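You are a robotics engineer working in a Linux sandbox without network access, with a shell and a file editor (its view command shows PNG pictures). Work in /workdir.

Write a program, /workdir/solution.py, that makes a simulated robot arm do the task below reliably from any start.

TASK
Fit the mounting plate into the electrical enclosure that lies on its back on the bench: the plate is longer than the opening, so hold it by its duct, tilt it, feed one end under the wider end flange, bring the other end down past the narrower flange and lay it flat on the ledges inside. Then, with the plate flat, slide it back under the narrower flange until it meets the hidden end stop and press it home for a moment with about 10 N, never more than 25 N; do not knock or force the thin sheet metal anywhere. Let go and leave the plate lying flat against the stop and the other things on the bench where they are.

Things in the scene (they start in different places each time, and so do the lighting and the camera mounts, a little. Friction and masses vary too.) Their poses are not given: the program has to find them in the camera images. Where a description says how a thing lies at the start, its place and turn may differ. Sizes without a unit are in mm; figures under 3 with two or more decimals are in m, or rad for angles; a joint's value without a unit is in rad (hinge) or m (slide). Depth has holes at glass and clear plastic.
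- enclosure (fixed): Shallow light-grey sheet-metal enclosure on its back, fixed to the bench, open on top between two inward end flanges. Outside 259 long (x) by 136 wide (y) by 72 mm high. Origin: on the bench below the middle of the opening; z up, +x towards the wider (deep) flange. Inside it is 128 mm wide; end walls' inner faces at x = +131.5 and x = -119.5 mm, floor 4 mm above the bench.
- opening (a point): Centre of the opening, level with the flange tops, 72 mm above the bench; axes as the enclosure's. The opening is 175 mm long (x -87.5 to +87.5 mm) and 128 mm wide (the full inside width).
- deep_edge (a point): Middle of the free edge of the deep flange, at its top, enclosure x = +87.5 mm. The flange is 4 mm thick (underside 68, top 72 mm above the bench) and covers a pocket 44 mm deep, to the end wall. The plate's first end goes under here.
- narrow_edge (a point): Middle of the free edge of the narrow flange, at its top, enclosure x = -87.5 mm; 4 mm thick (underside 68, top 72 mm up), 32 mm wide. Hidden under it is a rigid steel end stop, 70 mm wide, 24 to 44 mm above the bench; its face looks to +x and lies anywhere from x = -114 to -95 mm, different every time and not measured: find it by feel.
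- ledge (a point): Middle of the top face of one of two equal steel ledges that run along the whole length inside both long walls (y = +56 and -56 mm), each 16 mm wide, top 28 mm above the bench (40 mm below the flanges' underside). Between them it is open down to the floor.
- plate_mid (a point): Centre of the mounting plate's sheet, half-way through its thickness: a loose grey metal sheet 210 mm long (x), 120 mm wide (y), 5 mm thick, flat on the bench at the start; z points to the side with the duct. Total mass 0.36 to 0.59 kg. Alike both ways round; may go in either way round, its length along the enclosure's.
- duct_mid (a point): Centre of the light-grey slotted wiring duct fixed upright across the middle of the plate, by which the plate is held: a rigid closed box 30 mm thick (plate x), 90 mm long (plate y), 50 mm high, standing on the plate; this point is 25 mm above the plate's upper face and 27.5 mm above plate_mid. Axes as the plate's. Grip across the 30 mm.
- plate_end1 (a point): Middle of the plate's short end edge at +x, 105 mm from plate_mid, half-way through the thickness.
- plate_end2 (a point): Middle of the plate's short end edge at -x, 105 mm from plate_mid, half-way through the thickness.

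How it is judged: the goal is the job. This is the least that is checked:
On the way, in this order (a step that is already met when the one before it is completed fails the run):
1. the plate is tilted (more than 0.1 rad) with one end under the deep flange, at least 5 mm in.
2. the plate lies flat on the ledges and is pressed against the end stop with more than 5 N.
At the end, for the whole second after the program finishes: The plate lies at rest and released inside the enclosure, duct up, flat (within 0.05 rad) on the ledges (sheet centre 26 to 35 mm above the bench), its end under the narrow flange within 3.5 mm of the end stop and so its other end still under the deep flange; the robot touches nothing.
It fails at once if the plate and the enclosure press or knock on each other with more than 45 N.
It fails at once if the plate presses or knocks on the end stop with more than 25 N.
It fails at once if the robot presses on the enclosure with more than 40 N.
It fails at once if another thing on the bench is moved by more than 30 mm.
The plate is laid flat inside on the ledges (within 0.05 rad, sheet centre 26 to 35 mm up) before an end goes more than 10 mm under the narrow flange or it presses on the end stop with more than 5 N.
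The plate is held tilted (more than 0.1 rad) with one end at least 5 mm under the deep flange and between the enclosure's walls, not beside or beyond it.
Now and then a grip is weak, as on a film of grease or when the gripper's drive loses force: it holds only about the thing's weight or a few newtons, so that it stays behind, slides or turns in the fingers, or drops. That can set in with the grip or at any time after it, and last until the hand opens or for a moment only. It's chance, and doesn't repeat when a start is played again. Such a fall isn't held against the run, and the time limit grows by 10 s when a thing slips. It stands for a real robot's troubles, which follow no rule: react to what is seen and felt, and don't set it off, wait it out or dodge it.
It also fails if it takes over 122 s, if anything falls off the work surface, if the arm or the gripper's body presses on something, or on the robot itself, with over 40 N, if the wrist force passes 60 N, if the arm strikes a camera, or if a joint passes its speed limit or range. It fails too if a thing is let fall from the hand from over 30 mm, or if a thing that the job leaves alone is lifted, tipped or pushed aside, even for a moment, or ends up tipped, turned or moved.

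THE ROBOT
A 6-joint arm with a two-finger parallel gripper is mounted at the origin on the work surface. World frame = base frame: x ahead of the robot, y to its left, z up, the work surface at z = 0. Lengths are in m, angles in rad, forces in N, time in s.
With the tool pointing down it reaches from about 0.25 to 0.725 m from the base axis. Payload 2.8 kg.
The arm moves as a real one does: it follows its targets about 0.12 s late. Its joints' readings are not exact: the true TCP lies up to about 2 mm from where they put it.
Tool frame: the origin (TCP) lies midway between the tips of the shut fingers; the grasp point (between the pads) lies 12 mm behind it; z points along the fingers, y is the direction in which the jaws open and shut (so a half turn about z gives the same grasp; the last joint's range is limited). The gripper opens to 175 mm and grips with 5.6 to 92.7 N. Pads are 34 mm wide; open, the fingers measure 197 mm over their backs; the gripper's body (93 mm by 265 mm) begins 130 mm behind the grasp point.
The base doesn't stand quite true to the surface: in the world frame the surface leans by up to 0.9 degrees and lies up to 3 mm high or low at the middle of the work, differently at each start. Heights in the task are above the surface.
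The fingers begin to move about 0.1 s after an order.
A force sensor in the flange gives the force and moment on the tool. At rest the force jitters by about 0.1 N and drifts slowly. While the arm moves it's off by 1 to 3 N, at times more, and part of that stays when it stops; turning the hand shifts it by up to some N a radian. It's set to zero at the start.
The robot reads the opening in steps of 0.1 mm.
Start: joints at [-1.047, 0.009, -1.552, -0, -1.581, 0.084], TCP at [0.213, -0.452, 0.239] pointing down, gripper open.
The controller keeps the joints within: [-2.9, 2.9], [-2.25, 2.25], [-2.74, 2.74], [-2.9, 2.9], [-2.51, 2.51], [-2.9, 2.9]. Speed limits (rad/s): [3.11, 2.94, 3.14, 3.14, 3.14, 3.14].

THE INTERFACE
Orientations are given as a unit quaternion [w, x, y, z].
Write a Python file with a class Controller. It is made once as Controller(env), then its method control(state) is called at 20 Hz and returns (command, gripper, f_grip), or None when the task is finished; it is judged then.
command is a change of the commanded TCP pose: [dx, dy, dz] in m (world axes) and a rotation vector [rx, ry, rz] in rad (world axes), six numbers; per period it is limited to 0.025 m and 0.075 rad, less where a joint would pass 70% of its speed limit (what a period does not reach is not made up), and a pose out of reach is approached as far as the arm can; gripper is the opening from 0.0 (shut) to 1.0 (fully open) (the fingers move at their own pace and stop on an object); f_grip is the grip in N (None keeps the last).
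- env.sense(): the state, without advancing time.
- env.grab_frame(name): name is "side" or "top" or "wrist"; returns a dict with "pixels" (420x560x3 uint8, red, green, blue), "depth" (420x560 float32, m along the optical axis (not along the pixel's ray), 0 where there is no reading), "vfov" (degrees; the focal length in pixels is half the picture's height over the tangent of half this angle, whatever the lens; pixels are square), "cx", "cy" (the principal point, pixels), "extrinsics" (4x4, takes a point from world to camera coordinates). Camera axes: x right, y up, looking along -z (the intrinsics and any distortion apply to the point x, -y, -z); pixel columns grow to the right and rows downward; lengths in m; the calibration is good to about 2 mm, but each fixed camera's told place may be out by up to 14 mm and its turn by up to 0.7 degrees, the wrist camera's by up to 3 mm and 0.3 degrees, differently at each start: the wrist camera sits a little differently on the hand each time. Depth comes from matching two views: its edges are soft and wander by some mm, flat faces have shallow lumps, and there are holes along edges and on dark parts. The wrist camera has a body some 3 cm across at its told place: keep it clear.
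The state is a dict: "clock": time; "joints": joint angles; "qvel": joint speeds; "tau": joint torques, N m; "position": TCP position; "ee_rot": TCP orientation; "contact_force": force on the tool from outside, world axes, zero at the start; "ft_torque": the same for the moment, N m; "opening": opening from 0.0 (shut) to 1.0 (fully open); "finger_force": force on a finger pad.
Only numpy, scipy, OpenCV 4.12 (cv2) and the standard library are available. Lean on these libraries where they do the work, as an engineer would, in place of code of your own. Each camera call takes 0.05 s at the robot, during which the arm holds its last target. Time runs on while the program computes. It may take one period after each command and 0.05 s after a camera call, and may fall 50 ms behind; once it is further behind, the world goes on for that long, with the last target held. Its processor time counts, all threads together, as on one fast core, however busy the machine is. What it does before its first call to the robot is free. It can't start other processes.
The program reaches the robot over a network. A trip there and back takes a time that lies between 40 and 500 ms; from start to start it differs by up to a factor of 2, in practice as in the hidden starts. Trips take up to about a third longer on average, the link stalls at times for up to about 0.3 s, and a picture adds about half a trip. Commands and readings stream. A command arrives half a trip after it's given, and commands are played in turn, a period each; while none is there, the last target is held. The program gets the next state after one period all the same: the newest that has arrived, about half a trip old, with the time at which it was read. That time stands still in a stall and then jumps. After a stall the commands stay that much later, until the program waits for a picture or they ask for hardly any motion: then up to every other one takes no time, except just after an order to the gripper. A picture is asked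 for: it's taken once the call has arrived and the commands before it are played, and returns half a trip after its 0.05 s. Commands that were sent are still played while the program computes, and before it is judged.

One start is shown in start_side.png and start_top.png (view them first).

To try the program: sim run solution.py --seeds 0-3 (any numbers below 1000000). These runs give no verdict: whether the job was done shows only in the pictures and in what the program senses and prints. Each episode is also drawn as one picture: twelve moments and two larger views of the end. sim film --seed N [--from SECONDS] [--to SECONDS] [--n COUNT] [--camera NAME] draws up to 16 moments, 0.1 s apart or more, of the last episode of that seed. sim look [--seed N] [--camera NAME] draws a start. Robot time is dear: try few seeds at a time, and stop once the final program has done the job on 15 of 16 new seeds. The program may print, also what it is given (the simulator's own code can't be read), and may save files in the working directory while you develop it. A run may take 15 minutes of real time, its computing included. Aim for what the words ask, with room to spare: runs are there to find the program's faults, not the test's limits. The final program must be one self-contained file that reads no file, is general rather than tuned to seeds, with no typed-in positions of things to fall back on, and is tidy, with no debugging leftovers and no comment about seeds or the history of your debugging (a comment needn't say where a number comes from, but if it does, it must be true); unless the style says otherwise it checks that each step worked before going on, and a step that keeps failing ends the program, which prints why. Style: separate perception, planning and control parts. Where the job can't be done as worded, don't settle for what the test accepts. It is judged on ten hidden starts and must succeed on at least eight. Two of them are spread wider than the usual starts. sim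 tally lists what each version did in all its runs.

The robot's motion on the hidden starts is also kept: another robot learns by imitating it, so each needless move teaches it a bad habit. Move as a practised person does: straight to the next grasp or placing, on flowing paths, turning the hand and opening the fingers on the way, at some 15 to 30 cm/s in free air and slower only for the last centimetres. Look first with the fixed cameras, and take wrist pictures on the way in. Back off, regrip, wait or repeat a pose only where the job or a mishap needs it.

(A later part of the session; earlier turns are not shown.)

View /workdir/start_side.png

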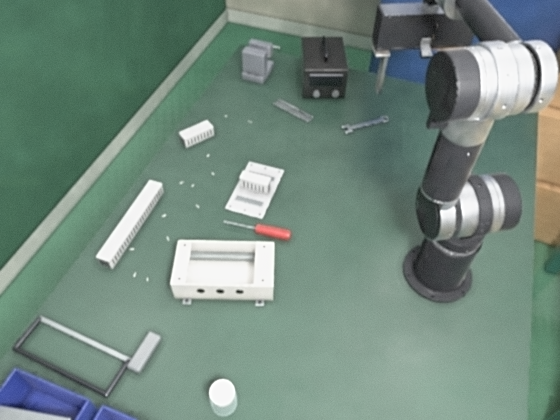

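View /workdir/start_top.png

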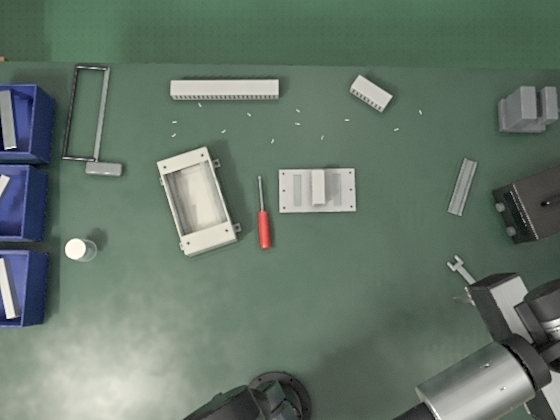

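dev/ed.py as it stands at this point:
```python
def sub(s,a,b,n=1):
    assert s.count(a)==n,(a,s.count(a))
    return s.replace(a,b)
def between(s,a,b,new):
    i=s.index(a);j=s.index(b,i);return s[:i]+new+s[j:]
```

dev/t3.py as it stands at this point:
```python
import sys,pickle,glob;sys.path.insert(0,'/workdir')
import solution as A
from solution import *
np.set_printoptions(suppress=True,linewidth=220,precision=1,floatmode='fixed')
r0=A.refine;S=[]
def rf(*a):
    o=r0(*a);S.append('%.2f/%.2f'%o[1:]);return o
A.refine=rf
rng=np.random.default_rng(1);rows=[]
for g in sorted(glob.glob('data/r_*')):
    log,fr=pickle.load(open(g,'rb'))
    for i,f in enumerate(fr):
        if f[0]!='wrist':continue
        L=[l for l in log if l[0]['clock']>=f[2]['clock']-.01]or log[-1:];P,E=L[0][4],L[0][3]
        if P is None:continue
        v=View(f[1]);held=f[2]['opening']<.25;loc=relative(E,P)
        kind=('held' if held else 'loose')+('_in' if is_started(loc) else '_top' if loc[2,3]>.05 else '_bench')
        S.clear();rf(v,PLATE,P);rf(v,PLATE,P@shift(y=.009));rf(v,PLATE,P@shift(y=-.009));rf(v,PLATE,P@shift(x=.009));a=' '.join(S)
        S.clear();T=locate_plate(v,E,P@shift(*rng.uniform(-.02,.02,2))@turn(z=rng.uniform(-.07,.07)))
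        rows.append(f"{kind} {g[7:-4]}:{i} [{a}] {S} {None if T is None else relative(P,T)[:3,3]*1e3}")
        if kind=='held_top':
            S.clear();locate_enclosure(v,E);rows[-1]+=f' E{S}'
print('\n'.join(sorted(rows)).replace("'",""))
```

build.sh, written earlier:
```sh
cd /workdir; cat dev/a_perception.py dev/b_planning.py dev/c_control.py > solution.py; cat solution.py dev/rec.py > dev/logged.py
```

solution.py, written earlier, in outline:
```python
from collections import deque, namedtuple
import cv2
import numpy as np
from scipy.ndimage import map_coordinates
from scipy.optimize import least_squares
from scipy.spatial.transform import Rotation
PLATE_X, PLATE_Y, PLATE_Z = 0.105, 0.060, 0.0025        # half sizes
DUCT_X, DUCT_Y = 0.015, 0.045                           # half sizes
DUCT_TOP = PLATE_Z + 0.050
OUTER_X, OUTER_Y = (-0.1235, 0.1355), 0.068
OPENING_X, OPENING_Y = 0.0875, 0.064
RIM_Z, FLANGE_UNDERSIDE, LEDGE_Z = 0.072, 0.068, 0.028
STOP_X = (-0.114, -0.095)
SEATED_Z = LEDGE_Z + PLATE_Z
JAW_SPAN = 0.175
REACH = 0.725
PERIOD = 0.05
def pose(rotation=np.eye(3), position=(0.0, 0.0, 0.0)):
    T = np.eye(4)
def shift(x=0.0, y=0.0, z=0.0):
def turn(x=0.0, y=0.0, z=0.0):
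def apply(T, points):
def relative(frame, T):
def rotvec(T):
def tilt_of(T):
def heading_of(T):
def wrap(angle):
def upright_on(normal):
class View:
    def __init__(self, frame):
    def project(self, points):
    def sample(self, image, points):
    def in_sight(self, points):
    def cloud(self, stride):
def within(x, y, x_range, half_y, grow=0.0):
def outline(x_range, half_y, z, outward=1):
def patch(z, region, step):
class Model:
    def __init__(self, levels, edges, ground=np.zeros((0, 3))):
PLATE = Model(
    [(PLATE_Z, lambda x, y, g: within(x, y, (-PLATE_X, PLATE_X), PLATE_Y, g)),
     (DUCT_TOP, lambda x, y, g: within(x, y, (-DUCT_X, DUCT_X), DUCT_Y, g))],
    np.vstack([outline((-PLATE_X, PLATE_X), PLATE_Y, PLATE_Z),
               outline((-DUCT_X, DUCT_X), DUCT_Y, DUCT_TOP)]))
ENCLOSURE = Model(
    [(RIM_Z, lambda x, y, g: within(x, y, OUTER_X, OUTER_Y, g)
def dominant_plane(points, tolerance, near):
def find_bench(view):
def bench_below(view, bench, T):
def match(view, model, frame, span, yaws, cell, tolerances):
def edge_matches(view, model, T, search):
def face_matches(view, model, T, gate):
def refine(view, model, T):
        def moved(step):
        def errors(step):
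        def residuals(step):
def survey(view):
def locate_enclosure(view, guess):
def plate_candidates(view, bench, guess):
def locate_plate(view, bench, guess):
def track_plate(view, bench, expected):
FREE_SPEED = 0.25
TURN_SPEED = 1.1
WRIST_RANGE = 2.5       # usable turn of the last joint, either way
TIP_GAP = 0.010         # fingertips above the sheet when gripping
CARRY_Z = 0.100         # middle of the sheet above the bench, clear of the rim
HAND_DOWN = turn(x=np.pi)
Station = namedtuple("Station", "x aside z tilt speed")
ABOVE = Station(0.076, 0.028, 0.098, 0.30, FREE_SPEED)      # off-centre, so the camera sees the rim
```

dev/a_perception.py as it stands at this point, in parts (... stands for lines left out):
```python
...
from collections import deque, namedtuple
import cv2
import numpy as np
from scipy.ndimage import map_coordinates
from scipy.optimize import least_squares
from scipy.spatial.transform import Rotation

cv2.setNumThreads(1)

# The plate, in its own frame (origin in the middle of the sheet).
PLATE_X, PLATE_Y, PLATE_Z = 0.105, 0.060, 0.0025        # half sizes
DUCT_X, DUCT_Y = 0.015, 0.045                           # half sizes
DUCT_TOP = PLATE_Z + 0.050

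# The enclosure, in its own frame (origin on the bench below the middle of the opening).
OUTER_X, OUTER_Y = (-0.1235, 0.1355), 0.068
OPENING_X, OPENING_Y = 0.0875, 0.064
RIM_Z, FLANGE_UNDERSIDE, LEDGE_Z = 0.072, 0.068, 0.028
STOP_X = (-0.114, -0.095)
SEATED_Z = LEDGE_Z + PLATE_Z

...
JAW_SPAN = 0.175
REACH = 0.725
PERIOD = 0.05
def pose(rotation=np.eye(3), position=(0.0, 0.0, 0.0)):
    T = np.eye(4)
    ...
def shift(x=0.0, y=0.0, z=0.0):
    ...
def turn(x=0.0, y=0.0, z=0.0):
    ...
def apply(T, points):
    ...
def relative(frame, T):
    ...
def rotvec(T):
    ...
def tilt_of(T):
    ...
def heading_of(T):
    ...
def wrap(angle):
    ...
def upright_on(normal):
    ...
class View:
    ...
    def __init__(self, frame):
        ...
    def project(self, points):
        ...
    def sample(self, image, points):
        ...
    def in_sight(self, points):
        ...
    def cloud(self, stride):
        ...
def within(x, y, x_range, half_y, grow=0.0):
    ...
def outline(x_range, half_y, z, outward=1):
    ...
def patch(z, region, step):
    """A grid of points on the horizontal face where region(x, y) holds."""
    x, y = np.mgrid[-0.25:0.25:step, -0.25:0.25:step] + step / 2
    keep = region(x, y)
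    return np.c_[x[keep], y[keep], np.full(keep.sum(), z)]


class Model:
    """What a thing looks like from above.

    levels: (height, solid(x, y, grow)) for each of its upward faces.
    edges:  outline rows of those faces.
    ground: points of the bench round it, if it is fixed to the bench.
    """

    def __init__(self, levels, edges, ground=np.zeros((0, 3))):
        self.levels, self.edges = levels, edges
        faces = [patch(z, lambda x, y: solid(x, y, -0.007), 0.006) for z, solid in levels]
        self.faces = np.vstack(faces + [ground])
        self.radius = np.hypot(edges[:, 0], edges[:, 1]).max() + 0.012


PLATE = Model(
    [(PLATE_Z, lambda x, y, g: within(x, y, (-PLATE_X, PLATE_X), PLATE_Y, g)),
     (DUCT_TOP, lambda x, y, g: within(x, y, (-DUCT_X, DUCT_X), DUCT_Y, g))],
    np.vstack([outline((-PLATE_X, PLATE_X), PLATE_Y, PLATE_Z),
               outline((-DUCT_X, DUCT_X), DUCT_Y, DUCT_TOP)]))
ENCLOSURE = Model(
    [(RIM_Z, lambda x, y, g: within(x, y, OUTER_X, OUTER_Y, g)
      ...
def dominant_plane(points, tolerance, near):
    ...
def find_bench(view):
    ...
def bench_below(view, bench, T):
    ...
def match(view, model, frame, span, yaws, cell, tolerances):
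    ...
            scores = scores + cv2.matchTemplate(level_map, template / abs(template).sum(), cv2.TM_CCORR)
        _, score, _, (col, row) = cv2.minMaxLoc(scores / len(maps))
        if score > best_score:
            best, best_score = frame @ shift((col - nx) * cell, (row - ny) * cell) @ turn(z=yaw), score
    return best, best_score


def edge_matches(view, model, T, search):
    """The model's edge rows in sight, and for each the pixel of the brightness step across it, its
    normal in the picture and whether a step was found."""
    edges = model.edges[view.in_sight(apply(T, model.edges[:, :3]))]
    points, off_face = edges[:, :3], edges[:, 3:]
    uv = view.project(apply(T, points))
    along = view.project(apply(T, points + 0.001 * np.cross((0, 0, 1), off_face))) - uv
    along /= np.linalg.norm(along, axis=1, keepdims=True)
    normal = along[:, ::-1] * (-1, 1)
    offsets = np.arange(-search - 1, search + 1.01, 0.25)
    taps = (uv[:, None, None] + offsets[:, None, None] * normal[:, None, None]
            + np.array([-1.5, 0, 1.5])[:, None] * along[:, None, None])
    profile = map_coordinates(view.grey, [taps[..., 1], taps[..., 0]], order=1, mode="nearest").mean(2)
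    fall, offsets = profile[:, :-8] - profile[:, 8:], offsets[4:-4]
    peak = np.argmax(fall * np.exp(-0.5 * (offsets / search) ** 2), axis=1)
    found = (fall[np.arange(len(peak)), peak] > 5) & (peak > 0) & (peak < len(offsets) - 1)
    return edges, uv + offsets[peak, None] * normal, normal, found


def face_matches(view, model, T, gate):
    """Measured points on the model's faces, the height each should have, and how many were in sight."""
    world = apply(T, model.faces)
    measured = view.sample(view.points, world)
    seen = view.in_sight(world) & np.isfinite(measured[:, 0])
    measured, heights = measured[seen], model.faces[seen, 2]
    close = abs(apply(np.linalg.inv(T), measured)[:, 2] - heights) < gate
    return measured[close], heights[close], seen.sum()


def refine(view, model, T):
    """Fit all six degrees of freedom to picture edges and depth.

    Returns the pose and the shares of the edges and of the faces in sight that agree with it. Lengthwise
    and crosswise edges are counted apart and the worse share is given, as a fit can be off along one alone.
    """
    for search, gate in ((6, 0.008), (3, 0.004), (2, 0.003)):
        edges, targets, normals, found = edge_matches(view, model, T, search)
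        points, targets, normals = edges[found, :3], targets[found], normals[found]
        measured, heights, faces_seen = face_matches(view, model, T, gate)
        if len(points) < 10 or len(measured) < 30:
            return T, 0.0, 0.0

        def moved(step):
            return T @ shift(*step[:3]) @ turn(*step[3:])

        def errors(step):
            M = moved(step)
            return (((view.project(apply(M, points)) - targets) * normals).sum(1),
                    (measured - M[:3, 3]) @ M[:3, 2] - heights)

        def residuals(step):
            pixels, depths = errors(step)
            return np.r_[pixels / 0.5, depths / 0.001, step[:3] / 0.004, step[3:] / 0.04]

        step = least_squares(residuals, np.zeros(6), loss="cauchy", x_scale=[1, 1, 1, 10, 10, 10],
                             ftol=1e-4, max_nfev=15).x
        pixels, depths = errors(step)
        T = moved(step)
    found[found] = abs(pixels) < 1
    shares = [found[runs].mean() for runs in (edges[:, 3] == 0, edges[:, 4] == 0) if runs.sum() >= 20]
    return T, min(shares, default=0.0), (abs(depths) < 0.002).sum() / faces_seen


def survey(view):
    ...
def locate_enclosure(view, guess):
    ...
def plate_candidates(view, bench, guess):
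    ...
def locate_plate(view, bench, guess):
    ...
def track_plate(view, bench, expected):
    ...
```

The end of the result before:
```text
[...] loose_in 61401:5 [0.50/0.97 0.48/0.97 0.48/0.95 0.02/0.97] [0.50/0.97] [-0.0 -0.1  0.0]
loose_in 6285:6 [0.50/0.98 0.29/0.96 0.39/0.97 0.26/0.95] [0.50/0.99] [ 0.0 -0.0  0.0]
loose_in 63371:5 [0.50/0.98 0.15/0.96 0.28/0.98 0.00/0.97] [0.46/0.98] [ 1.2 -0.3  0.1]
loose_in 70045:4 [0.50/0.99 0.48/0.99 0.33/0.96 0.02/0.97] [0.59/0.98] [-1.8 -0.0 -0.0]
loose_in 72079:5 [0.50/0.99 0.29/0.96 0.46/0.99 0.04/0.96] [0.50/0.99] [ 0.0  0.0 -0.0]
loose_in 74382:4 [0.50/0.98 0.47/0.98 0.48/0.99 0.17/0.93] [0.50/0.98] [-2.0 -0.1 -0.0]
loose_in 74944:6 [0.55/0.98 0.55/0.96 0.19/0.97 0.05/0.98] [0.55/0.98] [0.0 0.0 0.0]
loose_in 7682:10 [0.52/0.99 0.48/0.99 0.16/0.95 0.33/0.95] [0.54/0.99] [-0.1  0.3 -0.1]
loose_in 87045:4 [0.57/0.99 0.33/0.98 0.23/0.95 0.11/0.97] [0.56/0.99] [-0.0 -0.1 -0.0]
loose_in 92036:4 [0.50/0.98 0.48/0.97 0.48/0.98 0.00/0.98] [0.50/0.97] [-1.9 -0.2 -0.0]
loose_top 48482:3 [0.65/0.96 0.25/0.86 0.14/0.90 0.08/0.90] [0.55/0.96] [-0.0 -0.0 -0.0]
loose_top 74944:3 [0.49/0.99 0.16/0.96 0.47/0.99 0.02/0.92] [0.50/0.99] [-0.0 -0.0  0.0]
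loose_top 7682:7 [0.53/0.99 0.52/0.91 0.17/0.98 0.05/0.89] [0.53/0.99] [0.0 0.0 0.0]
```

```bash
cd /workdir; python3 - <<'E'
import sys;sys.path.insert(0,'dev')
from ed import *
s=open('dev/a_perception.py').read()
s=between(s,"def edge_matches","def face_matches",'''def depth_step(view, T, heights, taps):
    """For each row of taps across an edge, the index where the face's depth ends, and whether it does."""
    cols, rows = np.clip(np.rint(taps[:, :, 1]), 0, np.subtract(view.grey.shape[::-1], 1)).astype(int).T
    above = (view.points[rows.T, cols.T] - T[:3, 3]) @ T[:3, 2] - heights[:, None]
    on_face = np.cumsum((abs(above) < 0.003) * 1 - (above <= -0.003), axis=1)
    top = on_face.max(1)
    first, last = on_face.argmax(1), on_face.shape[1] - 1 - on_face[:, ::-1].argmax(1)
    return (first + last) // 2, (top >= 6) & (top - on_face[:, -1] >= 6)


def brightness_step(view, T, heights, taps):
    """For each row of taps across an edge, the index of the strongest step near its middle, and
    whether there is one. A face is usually brighter than what lies beside and below it."""
    profile = map_coordinates(view.grey, [taps[..., 1], taps[..., 0]], order=1, mode="nearest").mean(2)
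    fall = profile[:, :-8] - profile[:, 8:]
    strength = np.maximum(fall, -0.6 * fall)
    peak = np.argmax(strength * np.exp(-0.5 * np.linspace(-1, 1, fall.shape[1]) ** 2), axis=1)
    return peak + 4, (strength[np.arange(len(peak)), peak] > 4) & (peak > 0) & (peak < fall.shape[1] - 1)


def edge_matches(view, model, T, find_step, search):
    """The model's edge rows in sight and, for each, the pixel of the step found within `search` pixels,
    the edge's normal in the picture and whether a step was found."""
    edges = model.edges[view.in_sight(apply(T, model.edges[:, :3]))]
    points, off_face = edges[:, :3], edges[:, 3:]
    uv = view.project(apply(T, points))
    along = view.project(apply(T, points + 0.001 * np.cross((0, 0, 1), off_face))) - uv
    along /= np.linalg.norm(along, axis=1, keepdims=True)
    normal = along[:, ::-1] * (-1, 1)
    offsets = np.arange(-search - 1, search + 1.01, 0.25)
    taps = (uv[:, None, None] + offsets[:, None, None] * normal[:, None, None]
            + np.array([-1.5, 0, 1.5])[:, None] * along[:, None, None])
    index, found = find_step(view, T, points[:, 2], taps)
    return edges, uv + offsets[index, None] * normal, normal, found


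''')
s=sub(s,'''    """Fit all six degrees of freedom to picture edges and depth.
''','''    """Fit all six degrees of freedom to the faces' depth and to the edges: first the soft but unmistakable
    edges in depth, then the sharp ones in brightness.
''')
s=sub(s,"    for search, gate in ((6, 0.008), (3, 0.004), (2, 0.003)):\n","""    for find_step, search, scatter, gate in ((depth_step, 20, 3.0, 0.008), (depth_step, 10, 2.0, 0.004),
                                             (brightness_step, 4, 1.0, 0.003), (brightness_step, 2, 0.5, 0.003)):
""")
s=sub(s,"edge_matches(view, model, T, search)","edge_matches(view, model, T, find_step, search)")
s=sub(s,"if len(points) < 10 or len(measured) < 30:","if len(measured) < 30:")
s=sub(s,"pixels / 0.5","pixels / scatter")
open('dev/a_perception.py','w').write(s)
E
sh dev/build.sh; cat > dev/t3.py <<'E'
import sys,pickle,glob,time;sys.path.insert(0,'/workdir')
import solution as A
from solution import *
np.set_printoptions(suppress=True,linewidth=220,precision=1,floatmode='fixed')
r0=A.refine;S=[]
def rf(*a):
    o=r0(*a);S.append('%.2f/%.2f'%o[1:]);return o
A.refine=rf
rng=np.random.default_rng(1);rows=[]
for g in sorted(glob.glob('data/r_*')):
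    log,fr=pickle.load(open(g,'rb'))
    for i,f in enumerate(fr):
        if f[0]!='wrist':continue
        L=[l for l in log if l[0]['clock']>=f[2]['clock']-.01]or log[-1:];P,E=L[0][4],L[0][3]
        if P is None:continue
        v=View(f[1]);held=f[2]['opening']<.25;loc=relative(E,P)
        kind=('held' if held else 'loose')+('_in' if is_started(loc) else '_top' if loc[2,3]>.05 else '_bench')
        a=''
        for d in (shift(),shift(y=.009),shift(y=-.009),shift(x=.009)):
            T,e,fa=r0(v,PLATE,P@d);a+='%.2f(%.0f,%.0f) '%(e,*relative(P,T)[:2,3]*1e3)
        S.clear();T=locate_plate(v,E,P@shift(*rng.uniform(-.02,.02,2))@turn(z=rng.uniform(-.07,.07)))
        rows.append(f"{kind} {g[7:-4]}:{i} {a} {S} {None if T is None else relative(P,T)[:3,3]*1e3}")
        if kind=='held_top':
            S.clear();t=time.process_time();T=locate_enclosure(v,E@shift(*rng.uniform(-.02,.02,2))@turn(z=rng.uniform(-.05,.05)));rows[-1]+=f' E{S} {None if T is None else relative(E,T)[:3,3]*1e3} {time.process_time()-t:.2f}'
print('\n'.join(sorted(rows)).replace("'","").replace('-0,','0,').replace('-0)','0)'))
E
OMP_NUM_THREADS=1 python3 dev/t3.py
```

```text
held_bench 61401:2 0.78(0,0) 0.70(0,0) 0.73(0,0) 0.76(0,0)  [0.76/0.97] [-0.0  0.0  0.0]
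held_in 11406:4 0.25(0,0) 0.25(0,0) 0.25(0,0) 0.25(0,0)  [0.25/0.99, 0.25/0.99, 0.11/0.62] None
held_in 11406:5 0.77(0,0) 0.77(0,0) 0.78(0,0) 0.77(0,0)  [0.77/0.98] [0.0 0.1 0.1]
held_in 16409:3 0.70(0,0) 0.71(0,0) 0.71(0,0) 0.69(0,0)  [0.73/1.00] [-0.1  0.3 -0.0]
held_in 21661:4 0.51(1,0) 0.51(1,0) 0.51(1,0) 0.51(1,0)  [0.51/0.99] [1.3 0.1 0.1]
held_in 21661:5 0.73(0,0) 0.72(0,0) 0.73(0,0) 0.71(0,0)  [0.73/0.99] [-0.0 -0.2 -0.1]
held_in 23894:3 0.84(0,0) 0.84(0,0) 0.84(0,0) 0.84(0,0)  [0.84/0.99] [-0.0  0.0  0.0]
held_in 23894:5 0.68(0,0) 0.70(0,0) 0.71(0,0) 0.71(0,0)  [0.68/0.99] [ 0.0  0.1 -0.0]
held_in 26017:3 0.48(0,0) 0.52(0,0) 0.49(0,0) 0.49(0,0)  [0.52/0.99] [ 0.1 -0.0 -0.0]
held_in 26017:4 0.65(0,0) 0.62(0,0) 0.47(0,0) 0.58(0,0)  [0.55/0.98] [ 0.1 -0.0 -0.0]
held_in 26017:5 0.74(0,0) 0.74(0,0) 0.74(0,0) 0.74(0,0)  [0.74/0.99] [-0.0  0.0  0.0]
held_in 26017:7 0.70(0,0) 0.69(0,0) 0.70(0,0) 0.71(0,0)  [0.69/0.99] [-0.0  0.0  0.0]
held_in 27052:3 0.69(0,0) 0.68(0,0) 0.69(0,0) 0.66(0,0)  [0.68/0.96] [-0.1  0.0  0.0]
held_in 30718:3 0.80(0,-6) 0.33(0,10) 0.84(0,-6) 0.84(0,-6)  [0.84/0.98] [ 0.0 -6.1 -0.1]
held_in 44509:4 0.71(0,-2) 0.71(0,-2) 0.74(0,-2) 0.71(0,-2)  [0.71/0.98] [-0.0 -1.8  0.0]
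held_in 48482:5 0.71(0,1) 0.70(0,1) 0.71(0,1) 0.69(0,1)  [0.69/0.99] [ 0.0  0.8 -0.0]
held_in 5913:4 0.69(0,0) 0.69(0,0) 0.68(0,0) 0.68(0,0)  [0.69/0.99] [-0.0  0.0  0.0]
held_in 59166:3 0.80(0,6) 0.82(0,6) 0.11(0,-7) 0.82(0,6)  [0.80/0.99] [-0.0  5.8  0.0]
held_in 61401:4 0.76(0,1) 0.76(0,1) 0.76(0,1) 0.75(0,1)  [0.73/0.98] [-0.1  1.3  0.0]
held_in 6285:3 0.59(0,0) 0.76(0,0) 0.75(0,0) 0.75(0,0)  [0.59/0.99] [-0.3 -0.2 -0.0]
held_in 6285:4 0.70(0,0) 0.70(0,0) 0.72(0,0) 0.68(0,0)  [0.73/0.99] [0.1 0.1 0.0]
held_in 6285:5 0.76(0,0) 0.75(0,0) 0.76(0,0) 0.74(0,0)  [0.74/0.97] [0.1 0.2 0.0]
held_in 63371:4 0.73(0,0) 0.71(0,0) 0.69(0,0) 0.71(0,0)  [0.74/0.99] [-0.0  0.0  0.0]
held_in 70045:3 0.62(0,0) 0.63(0,0) 0.66(0,0) 0.64(0,0)  [0.64/0.99] [ 0.0  0.1 -0.0]
held_in 72079:4 0.73(0,-1) 0.74(0,8) 0.73(0,-1) 0.73(0,-1)  [0.73/0.98] [-0.0 -1.1 -0.0]
held_in 74382:3 0.71(0,0) 0.71(0,0) 0.72(0,0) 0.71(0,0)  [0.71/0.99] [-0.0 -0.1 -0.0]
held_in 74944:5 0.70(0,-2) 0.69(0,9) 0.70(0,-2) 0.73(0,-2)  [0.72/0.99] [-0.0 -1.9 -0.0]
held_in 7682:9 0.67(0,2) 0.67(0,2) 0.64(0,-8) 0.70(0,1)  [0.70/0.99] [0.1 0.9 0.1]
held_in 87045:3 0.67(0,0) 0.67(0,0) 0.64(0,0) 0.65(0,0)  [0.65/1.00] [-0.0  0.2 -0.1]
held_in 92036:3 0.54(0,0) 0.51(0,0) 0.57(0,0) 0.51(0,0)  [0.54/0.99] [ 0.0 -0.0  0.0]
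held_top 11406:2 0.60(0,0) 0.61(0,0) 0.57(0,0) 0.62(0,0)  [0.61/0.98] [ 0.1 -0.1  0.1] E[0.92/0.99, 0.52/0.96] [-0.0 -0.0 -0.0] 0.13
held_top 16409:2 0.73(0,0) 0.73(0,0) 0.76(0,0) 0.78(0,0)  [0.73/0.99] [ 0.1 -0.0 -0.0] E[0.91/0.98, 0.51/0.93] [-0.0 -0.0 -0.0] 0.14
held_top 21661:2 0.49(0,0) 0.49(0,0) 0.49(0,0) 0.49(0,0)  [0.50/0.99] [ 0.1  0.1 -0.0] E[0.90/0.98, 0.39/0.94] [ 0.0 -0.0  0.0] 0.15
held_top 23894:2 0.60(1,0) 0.60(1,0) 0.60(1,0) 0.57(0,0)  [0.59/0.98] [ 0.9 -0.0 -0.1] E[0.97/0.99, 0.54/0.97] [ 0.0  0.0 -0.0] 0.16
held_top 26017:2 0.50(-1,0) 0.50(-1,0) 0.50(-1,0) 0.50(-1,0)  [0.50/0.98] [-1.1  0.0  0.0] E[0.90/0.99, 0.51/0.97] [-0.0 -0.0  0.0] 0.16
held_top 27052:2 0.65(0,0) 0.65(0,0) 0.65(0,0) 0.65(0,0)  [0.65/0.99] [-0.1  0.0  0.0] E[1.00/0.97, 0.48/0.96] [ 0.1  0.0 -0.0] 0.13
held_top 30718:2 0.75(0,0) 0.75(0,0) 0.80(0,0) 0.78(0,0)  [0.76/0.98] [-0.1  0.1  0.1] E[0.96/0.98, 0.65/0.95] [-0.0 -0.0  0.0] 0.13
held_top 44509:3 0.49(0,0) 0.49(0,0) 0.49(0,0) 0.49(0,0)  [0.49/0.98] [ 0.1 -0.1  0.0] E[0.91/0.97, 0.39/0.97] [0.0 0.0 0.0] 0.12
held_top 48482:2 0.65(0,0) 0.65(0,0) 0.65(0,0) 0.65(0,0)  [0.67/0.98] [-0.1 -0.0 -0.0] E[1.00/0.97, 0.54/0.96] [ 0.0 -0.0 -0.0] 0.12
held_top 48482:4 0.65(0,0) 0.67(0,0) 0.67(0,0) 0.66(0,0)  [0.67/0.98] [-0.3 -0.0 -0.0] E[1.00/0.98, 0.51/0.96] [ 0.0  0.0 -0.0] 0.11
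held_top 5913:3 0.49(0,0) 0.49(0,0) 0.49(0,0) 0.49(0,0)  [0.49/0.98] [ 0.0  0.0 -0.0] E[0.85/0.98, 0.39/0.96] [0.0 0.1 0.1] 0.13
held_top 59166:2 0.51(1,0) 0.51(1,0) 0.51(1,0) 0.51(1,0)  [0.51/0.99] [ 1.2  0.0 -0.0] E[0.96/0.97, 0.43/0.96] [ 0.0 -0.1 -0.0] 0.13
held_top 61401:3 0.84(0,0) 0.84(0,0) 0.82(0,0) 0.84(0,0)  [0.82/0.98] [-0.0  0.2 -0.0] E[0.95/1.00, 0.61/0.95] [-0.0 -0.0 -0.0] 0.14
held_top 6285:2 0.76(0,0) 0.76(0,0) 0.78(0,0) 0.78(0,0)  [0.76/0.98] [ 0.1 -0.0 -0.0] E[0.93/0.98, 0.51/0.94] [ 0.0  0.0 -0.1] 0.14
held_top 63371:3 0.51(0,0) 0.49(0,0) 0.51(0,0) 0.48(-1,0)  [0.52/0.97] [-0.3 -0.0 -0.1] E[0.99/0.97, 0.50/0.95] [-0.0  0.0  0.0] 0.12
held_top 70045:2 0.74(0,0) 0.75(0,0) 0.76(0,0) 0.75(0,0)  [0.75/0.99] [-0.1 -0.0  0.0] E[0.97/0.97, 0.52/0.97] [-0.0 -0.0  0.0] 0.14
held_top 72079:3 0.78(0,0) 0.78(0,0) 0.78(0,0) 0.78(0,0)  [0.78/0.99] [ 0.1 -0.1 -0.0] E[0.91/0.99, 0.49/0.95] [-0.0  0.1  0.1] 0.14
held_top 74382:2 0.52(0,0) 0.52(0,0) 0.52(0,0) 0.52(0,0)  [0.52/0.97] [ 0.1  0.1 -0.1] E[0.92/0.99, 0.41/0.96] [ 0.0  0.0 -0.0] 0.13
held_top 74944:2 0.76(0,0) 0.71(0,0) 0.76(0,0) 0.76(0,0)  [0.67/0.98] [-0.1 -0.4  0.0] E[0.99/0.99, 0.49/0.96] [ 0.0 -0.1  0.0] 0.16
held_top 74944:4 0.75(0,0) 0.78(0,0) 0.74(0,0) 0.79(0,0)  [0.72/0.98] [-0.1 -0.5 -0.2] E[0.99/0.98, 0.47/0.96] [-0.1  0.2  0.1] 0.15
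held_top 7682:4 0.26(0,0) 0.53(0,15) 0.00(0,-9) 0.26(0,0)  [0.53/0.99] [-0.1 15.3  0.0] E[0.96/0.99, 0.48/0.97] [-0.0 -0.0  0.1] 0.15
held_top 7682:5 0.55(0,0) 0.55(0,0) 0.56(0,0) 0.55(0,0)  [0.55/0.99] [-0.1 -0.0 -0.1] E[0.00/0.85, 0.00/0.83] None 0.15
held_top 7682:6 0.55(0,0) 0.54(0,0) 0.55(0,0) 0.55(0,0)  [0.55/0.99] [-0.0  0.3 -0.1] E[0.99/0.98, 0.44/0.94] [-0.0 -0.1  0.1] 0.17
held_top 7682:8 0.49(2,0) 0.50(2,0) 0.49(2,0) 0.50(2,0)  [0.50/0.99] [ 1.7  0.1 -0.1] E[0.95/0.97, 0.54/0.96] [ 0.0 -0.0 -0.0] 0.17
held_top 87045:2 0.54(0,0) 0.53(0,0) 0.53(0,0) 0.54(0,0)  [0.53/0.99] [ 0.1  0.0 -0.0] E[0.95/0.98, 0.51/0.94] [-0.0 -0.1  0.1] 0.15
held_top 92036:2 0.83(0,0) 0.83(0,0) 0.83(0,0) 0.83(0,0)  [0.83/1.00] [-0.1  0.0  0.0] E[0.94/0.98, 0.53/0.96] [0.0 0.0 0.1] 0.14
loose_bench 11406:1 0.66(0,0) 0.60(0,0) 0.60(0,0) 0.60(0,0)  [0.69/0.99] [0.0 0.0 0.0]
loose_bench 16409:1 0.60(0,0) 0.60(0,0) 0.60(0,0) 0.63(0,0)  [0.60/0.98] [0.0 0.0 0.0]
loose_bench 21661:1 0.74(0,0) 0.75(0,0) 0.70(0,0) 0.72(0,0)  [0.76/0.98] [-0.1 -0.0  0.0]
loose_bench 23894:1 0.83(0,0) 0.91(0,0) 0.87(0,0) 0.92(0,0)  [0.87/0.99] [0.1 0.0 0.0]
loose_bench 26017:1 0.79(0,0) 0.71(0,0) 0.78(0,0) 0.78(0,0)  [0.79/0.99] [ 0.4  0.0 -0.0]
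loose_bench 27052:1 0.65(0,0) 0.61(0,0) 0.64(0,0) 0.61(0,0)  [0.66/0.97] [ 0.0 -0.0 -0.0]
loose_bench 30718:1 0.64(0,0) 0.63(0,0) 0.69(0,0) 0.65(0,0)  [0.65/0.98] [-0.0  0.0  0.0]
loose_bench 44509:1 0.65(0,0) 0.64(0,0) 0.65(0,0) 0.64(0,0)  [0.65/0.98] [0.0 0.0 0.0]
loose_bench 44509:2 0.86(0,0) 0.86(0,0) 0.86(0,0) 1.00(0,0)  [0.86/0.97] [-0.0 -0.0 -0.1]
loose_bench 48482:1 0.67(0,0) 0.63(0,0) 0.65(0,0) 0.65(0,0)  [0.64/0.99] [0.2 0.0 0.1]
loose_bench 5913:1 0.60(1,0) 0.60(1,0) 0.63(1,0) 0.62(1,0)  [0.61/0.99] [ 0.9 -0.0  0.0]
loose_bench 5913:2 0.77(0,0) 0.77(0,0) 0.77(0,0) 0.77(0,0)  [0.77/0.98] [ 0.1  0.1 -0.1]
loose_bench 59166:1 0.68(0,0) 0.68(0,0) 0.70(0,0) 0.68(0,0)  [0.68/0.98] [0.1 0.0 0.0]
loose_bench 61401:1 0.69(0,0) 0.69(0,0) 0.68(0,0) 0.67(0,0)  [0.62/0.98] [0.0 0.0 0.0]
loose_bench 6285:1 0.66(0,0) 0.67(0,0) 0.74(0,0) 0.66(0,0)  [0.66/0.97] [-0.0  0.0  0.0]
loose_bench 63371:1 0.70(0,0) 0.72(0,0) 0.70(0,0) 0.73(0,0)  [0.70/0.96] [-0.1 -0.0  0.0]
loose_bench 63371:2 0.68(0,0) 0.69(0,0) 0.67(0,0) 0.69(0,0)  [0.69/0.96] [-0.0 -0.1 -0.2]
loose_bench 70045:1 0.81(0,0) 0.81(0,0) 0.81(0,0) 0.81(0,0)  [0.81/0.98] [0.0 0.0 0.0]
loose_bench 72079:1 0.76(0,0) 0.75(0,0) 0.76(0,0) 0.76(0,0)  [0.76/0.97] [ 0.0 -0.0  0.0]
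loose_bench 72079:2 0.83(0,0) 0.83(0,0) 0.83(0,0) 0.83(0,0)  [0.83/0.97] [-0.0  0.0  0.0]
loose_bench 74382:1 0.52(0,0) 0.52(0,0) 0.52(0,0) 0.52(0,0)  [0.52/0.97] [-0.1 -0.0  0.0]
loose_bench 74944:1 0.72(0,0) 0.77(0,0) 0.75(0,0) 0.71(0,0)  [0.71/0.96] [ 0.1 -0.0  0.0]
loose_bench 7682:1 0.50(0,0) 0.50(0,0) 0.50(0,0) 0.50(0,0)  [0.50/0.99] [-0.1  0.0  0.1]
loose_bench 7682:3 0.80(0,14) 0.80(0,14) 0.80(0,14) 0.80(0,14)  [0.80/0.94] [-0.1 14.5 -0.1]
loose_bench 87045:1 0.51(0,0) 0.52(0,0) 0.51(0,0) 0.52(0,0)  [0.51/0.98] [-0.1  0.0 -0.0]
loose_bench 92036:1 0.74(0,0) 0.74(0,0) 0.74(0,0) 0.74(0,0)  [0.74/0.97] [-0.0 -0.0 -0.0]
loose_in 11406:3 0.42(1,0) 0.45(1,0) 0.41(1,0) 0.39(1,0)  [0.45/0.97] [ 1.1  0.1 -0.0]
loose_in 11406:6 0.49(2,0) 0.50(2,0) 0.49(2,0) 0.49(2,0)  [0.51/0.98] [ 2.1  0.0 -0.1]
loose_in 16409:4 0.50(0,0) 0.50(0,0) 0.50(0,0) 0.50(0,0)  [0.50/0.99] [ 0.0 -0.1 -0.0]
loose_in 21661:3 0.77(0,0) 0.76(0,0) 0.77(0,0) 0.77(0,0)  [0.77/0.99] [-0.1  0.0 -0.0]
loose_in 21661:6 0.57(0,0) 0.57(0,0) 0.59(0,0) 0.59(0,0)  [0.59/0.98] [ 0.0 -0.0 -0.0]
loose_in 23894:4 0.51(2,0) 0.52(2,0) 0.51(2,0) 0.51(2,0)  [0.51/0.97] [1.7 0.0 0.0]
loose_in 23894:6 0.48(0,0) 0.48(0,0) 0.50(-2,0) 0.48(0,0)  [0.48/0.98] [-0.1  0.0 -0.1]
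loose_in 26017:6 0.69(0,0) 0.69(0,0) 0.69(0,0) 0.69(0,0)  [0.69/0.98] [-0.0  0.1 -0.0]
loose_in 26017:8 0.50(0,0) 0.50(0,0) 0.50(0,0) 0.50(0,0)  [0.50/0.99] [-0.0 -0.0 -0.1]
loose_in 27052:4 0.46(-2,0) 0.46(-2,0) 0.46(-2,0) 0.46(-2,0)  [0.46/0.98] [-2.0  0.0  0.0]
loose_in 30718:4 0.50(0,0) 0.50(0,0) 0.41(-1,0) 0.50(0,0)  [0.50/0.99] [-0.1 -0.1 -0.1]
loose_in 44509:5 0.55(0,0) 0.55(0,0) 0.50(0,0) 0.55(0,0)  [0.55/0.98] [-0.1  0.0 -0.1]
loose_in 48482:6 0.50(0,0) 0.50(0,0) 0.51(0,0) 0.50(0,0)  [0.50/0.97] [ 0.0 -0.0 -0.1]
loose_in 5913:5 0.50(-1,0) 0.50(-1,0) 0.50(-1,0) 0.50(-1,0)  [0.50/0.98] [-0.9  0.3  0.0]
loose_in 59166:4 0.50(-2,0) 0.50(-2,0) 0.50(-2,0) 0.50(-2,0)  [0.50/0.98] [-2.0  0.0 -0.1]
loose_in 61401:5 0.50(0,0) 0.50(0,0) 0.50(0,0) 0.50(0,0)  [0.50/0.98] [-0.0  0.0  0.0]
loose_in 6285:6 0.50(0,0) 0.50(0,0) 0.50(0,0) 0.50(0,0)  [0.50/0.98] [-0.1  0.0 -0.0]
loose_in 63371:5 0.50(0,0) 0.50(0,0) 0.50(0,0) 0.50(0,0)  [0.50/0.98] [0.1 0.0 0.1]
loose_in 70045:4 0.50(0,0) 0.50(0,0) 0.50(0,0) 0.50(0,0)  [0.50/0.99] [-0.1  0.1 -0.0]
loose_in 72079:5 0.48(-2,0) 0.48(-2,0) 0.48(-2,0) 0.48(-2,0)  [0.48/0.99] [-2.0  0.1 -0.1]
loose_in 74382:4 0.50(-2,0) 0.50(-2,0) 0.50(-2,0) 0.50(-2,0)  [0.50/0.98] [-2.0 -0.1 -0.0]
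loose_in 74944:6 0.46(-2,0) 0.46(-2,0) 0.46(-2,0) 0.46(-2,0)  [0.46/0.98] [-1.9 -0.0  0.1]
loose_in 7682:10 0.52(0,0) 0.54(0,0) 0.54(0,0) 0.54(0,0)  [0.54/0.98] [-0.2  0.2 -0.1]
loose_in 87045:4 0.55(0,0) 0.56(0,0) 0.53(0,0) 0.53(0,0)  [0.52/0.99] [ 0.3 -0.1 -0.1]
loose_in 92036:4 0.50(-2,0) 0.50(-2,0) 0.50(-2,0) 0.50(-2,0)  [0.50/0.98] [-1.8 -0.0  0.1]
loose_top 48482:3 0.49(-1,0) 0.66(0,0) 0.47(-1,0) 0.44(-1,0)  [0.66/0.98] [-0.2 -0.0 -0.1]
loose_top 74944:3 0.48(-2,0) 0.48(-2,0) 0.48(-2,0) 0.48(-2,0)  [0.48/0.98] [-1.8  0.1  0.0]
loose_top 7682:7 0.58(0,0) 0.59(0,0) 0.58(0,0) 0.58(0,0)  [0.58/0.98] [-0.1  0.0  0.0]
```

```bash
cd /workdir; cat > dev/t4.py <<'E'
import sys,pickle,glob,time;sys.path.insert(0,'/workdir')
from solution import *
np.set_printoptions(suppress=True,linewidth=220,precision=2,floatmode='fixed')
D={}
for g in sorted(glob.glob('data/r_*')):
    log,fr=pickle.load(open(g,'rb'))
    for i,f in enumerate(fr):
        if f[0]!='wrist':continue
        L=[l for l in log if l[0]['clock']>=f[2]['clock']-.01]or log[-1:];P,E=L[0][4],L[0][3]
        if P is None:continue
        v=View(f[1]);held=f[2]['opening']<.25;loc=relative(E,P)
        kind=('held' if held else 'loose')+('_in' if is_started(loc) else '_top' if loc[2,3]>.05 else '_bench')
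        P=refine(v,PLATE,P)[0]
        e,t,n,fo=edge_matches(v,PLATE,P,brightness_step,4);r=((t-v.project(apply(P,e[:,:3])))*n).sum(1)*-apply(v.to_camera,apply(P,e[:,:3]))[:,2]/v.focal*1e3
        o=[]
        for z in (PLATE_Z,DUCT_TOP):
            for a in (3,4):
                m=[np.median(r[k]) if k.sum()>4 else np.nan for k in (fo&(e[:,2]==z)&(e[:,a]==s) for s in (-1,1))];o.append(sum(m))
        D.setdefault(kind,[]).append(o)
for k,v in D.items(): print(k,'size excess: plate x,y duct x,y\n',np.array(v).T)
log,fr=pickle.load(open('data/r_59166.pkl','rb'))
cv2.imwrite('pics/w0.png',cv2.resize(np.hstack([fr[i][1]['pixels'][140:320,210:330,::-1] for i in (2,4)]),None,fx=5,fy=5,interpolation=cv2.INTER_CUBIC))
E
python3 dev/t4.py
```

View /workdir/pics/w0.png

```text
loose_bench size excess: plate x,y duct x,y
 [[-0.21 -0.44 -1.07 -0.65 -0.85 -0.21 -0.43 -1.28 -1.00 -0.65 -1.29 -1.23 -0.89 -0.45 -0.44 -0.87   nan -0.84 -0.42 -0.35 -1.32 -0.45 -1.71 -0.89 -1.45  0.00]
 [-0.33 -0.23 -0.86 -0.67 -0.64 -0.22 -0.45 -0.77   nan -0.22 -0.88 -0.75 -0.46 -0.23  0.00 -0.68  0.00 -0.44 -0.11  0.00 -0.90 -0.46 -0.87 -0.58 -0.43  0.00]
 [ 2.26  2.08  1.80  1.35  1.80  2.09  2.43  1.69   nan  2.08  1.85  2.19  2.02  2.05  2.29  1.90  1.59  2.04  1.68  2.17  1.95  2.25  1.70  2.08  1.79  2.00]
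 [ 0.76  0.76  0.36  0.38  0.36  0.67  0.85  0.73   nan  0.95  0.09  0.10  0.57  0.60  0.20  0.84   nan  0.47  0.83   nan  0.09  0.19 -0.01  0.13  0.71  0.73]]
held_top size excess: plate x,y duct x,y
 [[-1.00 -0.75 -1.20 -1.06 -1.10 -0.92 -0.76 -1.34 -0.76 -0.63 -1.74 -1.20 -0.46 -0.61 -1.15 -0.91 -0.54 -1.40 -0.85 -0.78 -1.82 -1.70 -1.62 -1.61 -1.65 -0.31]
 [  nan   nan   nan   nan   nan   nan   nan   nan   nan   nan   nan   nan   nan   nan   nan   nan   nan   nan   nan   nan   nan   nan   nan   nan   nan   nan]
 [ 2.19  2.19  1.83  1.95  2.08  2.08  2.00  1.85  2.19  2.20  1.74  1.94  2.08  2.14  2.10  2.07  2.09  1.59  2.18  2.19  1.84  1.82  1.80  1.83  1.59  2.07]
 [  nan   nan   nan   nan   nan   nan   nan   nan   nan   nan   nan   nan   nan   nan   nan   nan   nan   nan   nan   nan   nan   nan   nan   nan   nan   nan]]
loose_in size excess: plate x,y duct x,y
 [[  nan   nan   nan -0.63   nan   nan   nan   nan   nan   nan   nan   nan   nan   nan   nan   nan   nan   nan   nan   nan   nan   nan   nan   nan   nan]
 [-0.31   nan   nan -0.63   nan -1.27 -0.61   nan   nan   nan   nan   nan   nan   nan   nan   nan   nan   nan   nan   nan   nan   nan  1.96   nan   nan]
 [ 2.26  2.17  1.92  1.61  1.91  1.99  1.91  2.06  1.90  1.89  1.98  2.00  1.98  2.07  1.89  2.00  2.10  2.02  1.98  1.95  1.95  1.91  1.37  1.70  1.72]
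 [ 0.91  0.87  0.87  0.26  0.53  0.80  0.71  0.59  1.04  0.87  0.91  0.52  0.94 -0.01  0.71  1.40  0.54  1.04  0.35  1.19  0.87  0.61  0.17  0.60  0.86]]
held_in size excess: plate x,y duct x,y
 [[  nan   nan   nan -1.36   nan   nan   nan -1.15 -1.03   nan   nan   nan   nan   nan   nan   nan   nan   nan   nan   nan   nan   nan   nan   nan   nan   nan   nan   nan   nan]
 [  nan   nan   nan   nan   nan -0.67   nan   nan   nan   nan   nan   nan   nan   nan   nan   nan   nan   nan   nan   nan   nan   nan   nan   nan   nan   nan   nan   nan   nan]
 [  nan  2.04  1.78  1.84  1.82  1.32  1.86  2.03  2.03  1.89  1.95  2.04  1.93  1.59  2.05  1.93  1.71  1.89  2.37  2.34  2.34  1.80  1.89  1.96  1.78  1.94  1.60  1.80  1.94]
 [  nan   nan   nan   nan   nan   nan   nan  0.13  0.13  0.06   nan   nan   nan   nan   nan   nan   nan   nan   nan   nan   nan   nan   nan   nan   nan   nan   nan   nan   nan]]
loose_top size excess: plate x,y duct x,y
 [[-0.41 -1.96 -2.83]
 [-0.21 -0.31 -0.61]
 [ 2.32  2.08  1.62]
 [ 1.74  1.76  2.99]]
held_bench size excess: plate x,y duct x,y
 [[-0.48]
 [-0.25]
 [ 2.17]
 [ 0.66]]
```

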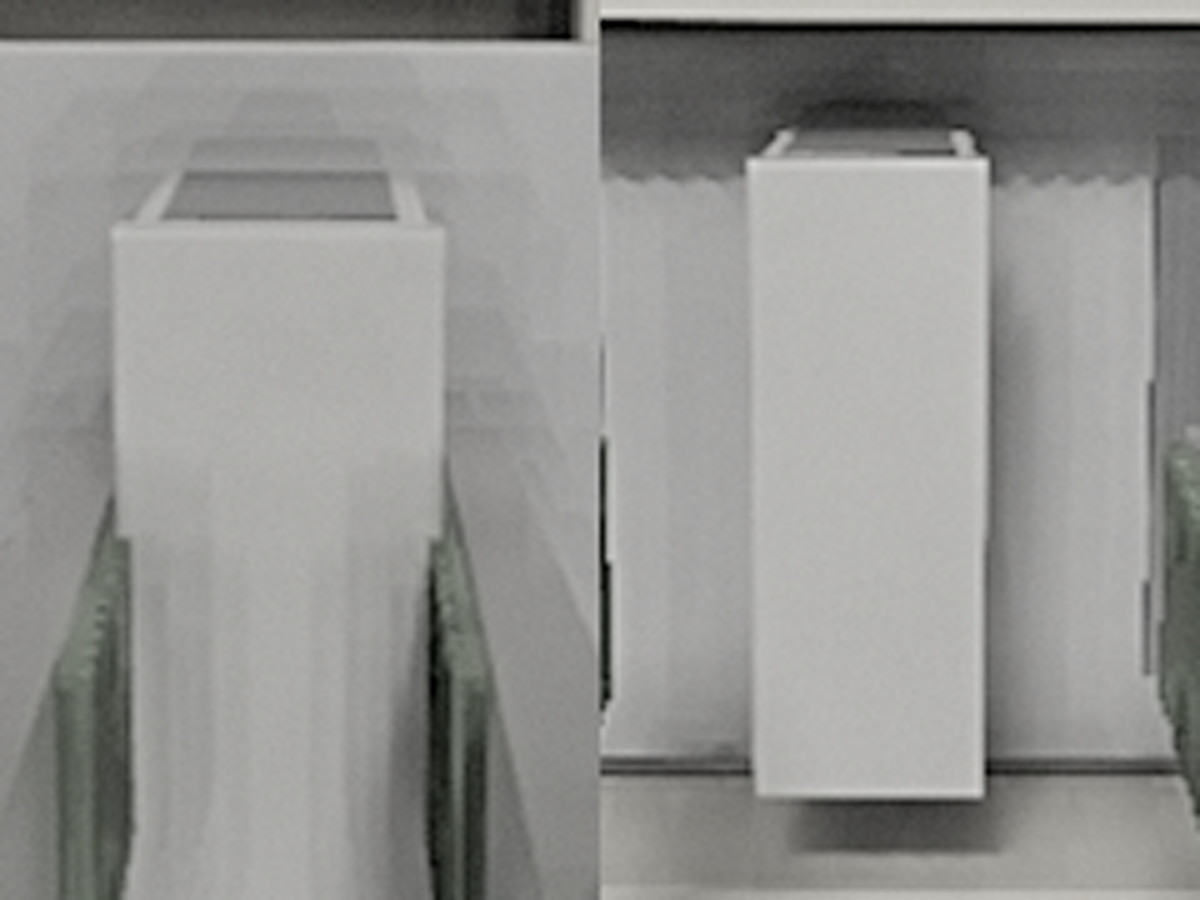

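```bash
cd /workdir; python3 - <<'E'
import sys;sys.path.insert(0,'dev')
from ed import *
s=open('dev/a_perception.py').read()
s=sub(s,"DUCT_TOP = PLATE_Z + 0.050\n","DUCT_TOP = PLATE_Z + 0.050\nLID_X = DUCT_X + 0.001                                  # the duct's lid overhangs its sides\n")
s=sub(s,"(-DUCT_X, DUCT_X)","(-LID_X, LID_X)",2)
s=sub(s,"(brightness_step, 2, 0.5, 0.003)","(brightness_step, 2, 0.8, 0.003)")
s=sub(s,"abs(pixels) < 1\n","abs(pixels) < 1.3\n")
open('dev/a_perception.py','w').write(s)
E
sh dev/build.sh; OMP_NUM_THREADS=1 python3 dev/t3.py > dev/o.txt; python3 - <<'E'
import re,numpy as np
D={}
for l in open('dev/o.txt'):
    D.setdefault(l.split()[0],[]).append(float(l.split()[2][:4]))
    o=[(float(a),int(b),int(c)) for a,b,c in re.findall(r'([\d.]+)\((-?\d+),(-?\d+)\)',l)]
    if min(x[0] for x in o)<.55 or 'None' in l or np.ptp(np.array(o)[:,1:],axis=0).max()>1: print(l,end='')
for k,v in D.items():print(k,np.sort(v)[:5],np.median(v))
E
```

```text
held_in 11406:4 0.43(-1,0) 0.45(-1,0) 0.45(-1,0) 0.45(-1,0)  [0.45/0.97] [-0.9  0.2 -0.1]
held_in 30718:3 0.96(0,-6) 0.36(0,10) 0.96(0,-6) 0.98(0,-6)  [0.98/0.98] [-0.2 -6.1 -0.0]
held_in 59166:3 1.00(0,6) 1.00(0,6) 0.16(0,-11) 1.00(0,6)  [1.00/0.98] [-0.3  6.1  0.2]
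held_in 72079:4 1.00(0,-1) 0.86(0,8) 1.00(0,-1) 1.00(0,-1)  [1.00/0.98] [-0.4 -0.8 -0.1]
held_in 74944:5 0.98(0,-2) 0.87(0,9) 0.98(0,-2) 0.98(0,-2)  [0.98/0.98] [-0.4 -1.7  0.0]
held_in 7682:9 0.98(0,1) 0.98(0,1) 0.85(0,-8) 0.98(0,1)  [0.98/0.99] [-0.4  0.9  0.0]
held_top 7682:4 0.29(-1,0) 0.78(-1,15) 0.00(-1,-169) 0.27(-1,0)  [0.74/0.98] [-1.1 15.3 -0.1] E[0.99/0.99, 0.48/0.97] [-0.1 -0.1  0.2] 0.17
held_top 7682:5 0.65(-1,0) 0.61(-1,0) 0.61(-1,0) 0.65(-1,0)  [0.62/1.00] [-0.7 -0.0 -0.2] E[0.00/0.85, 0.00/0.83] None 0.16
held_bench [1.] 1.0
held_in [0.43 0.94 0.96 0.96 0.96] 0.99
held_top [0.29 0.65 0.67 0.71 0.71] 0.94
loose_bench [0.91 0.94 0.96 0.96 0.97] 1.0
loose_in [0.69 0.7  0.81 0.9  0.9 ] 0.98
loose_top [0.75 0.84 0.92] 0.84
```

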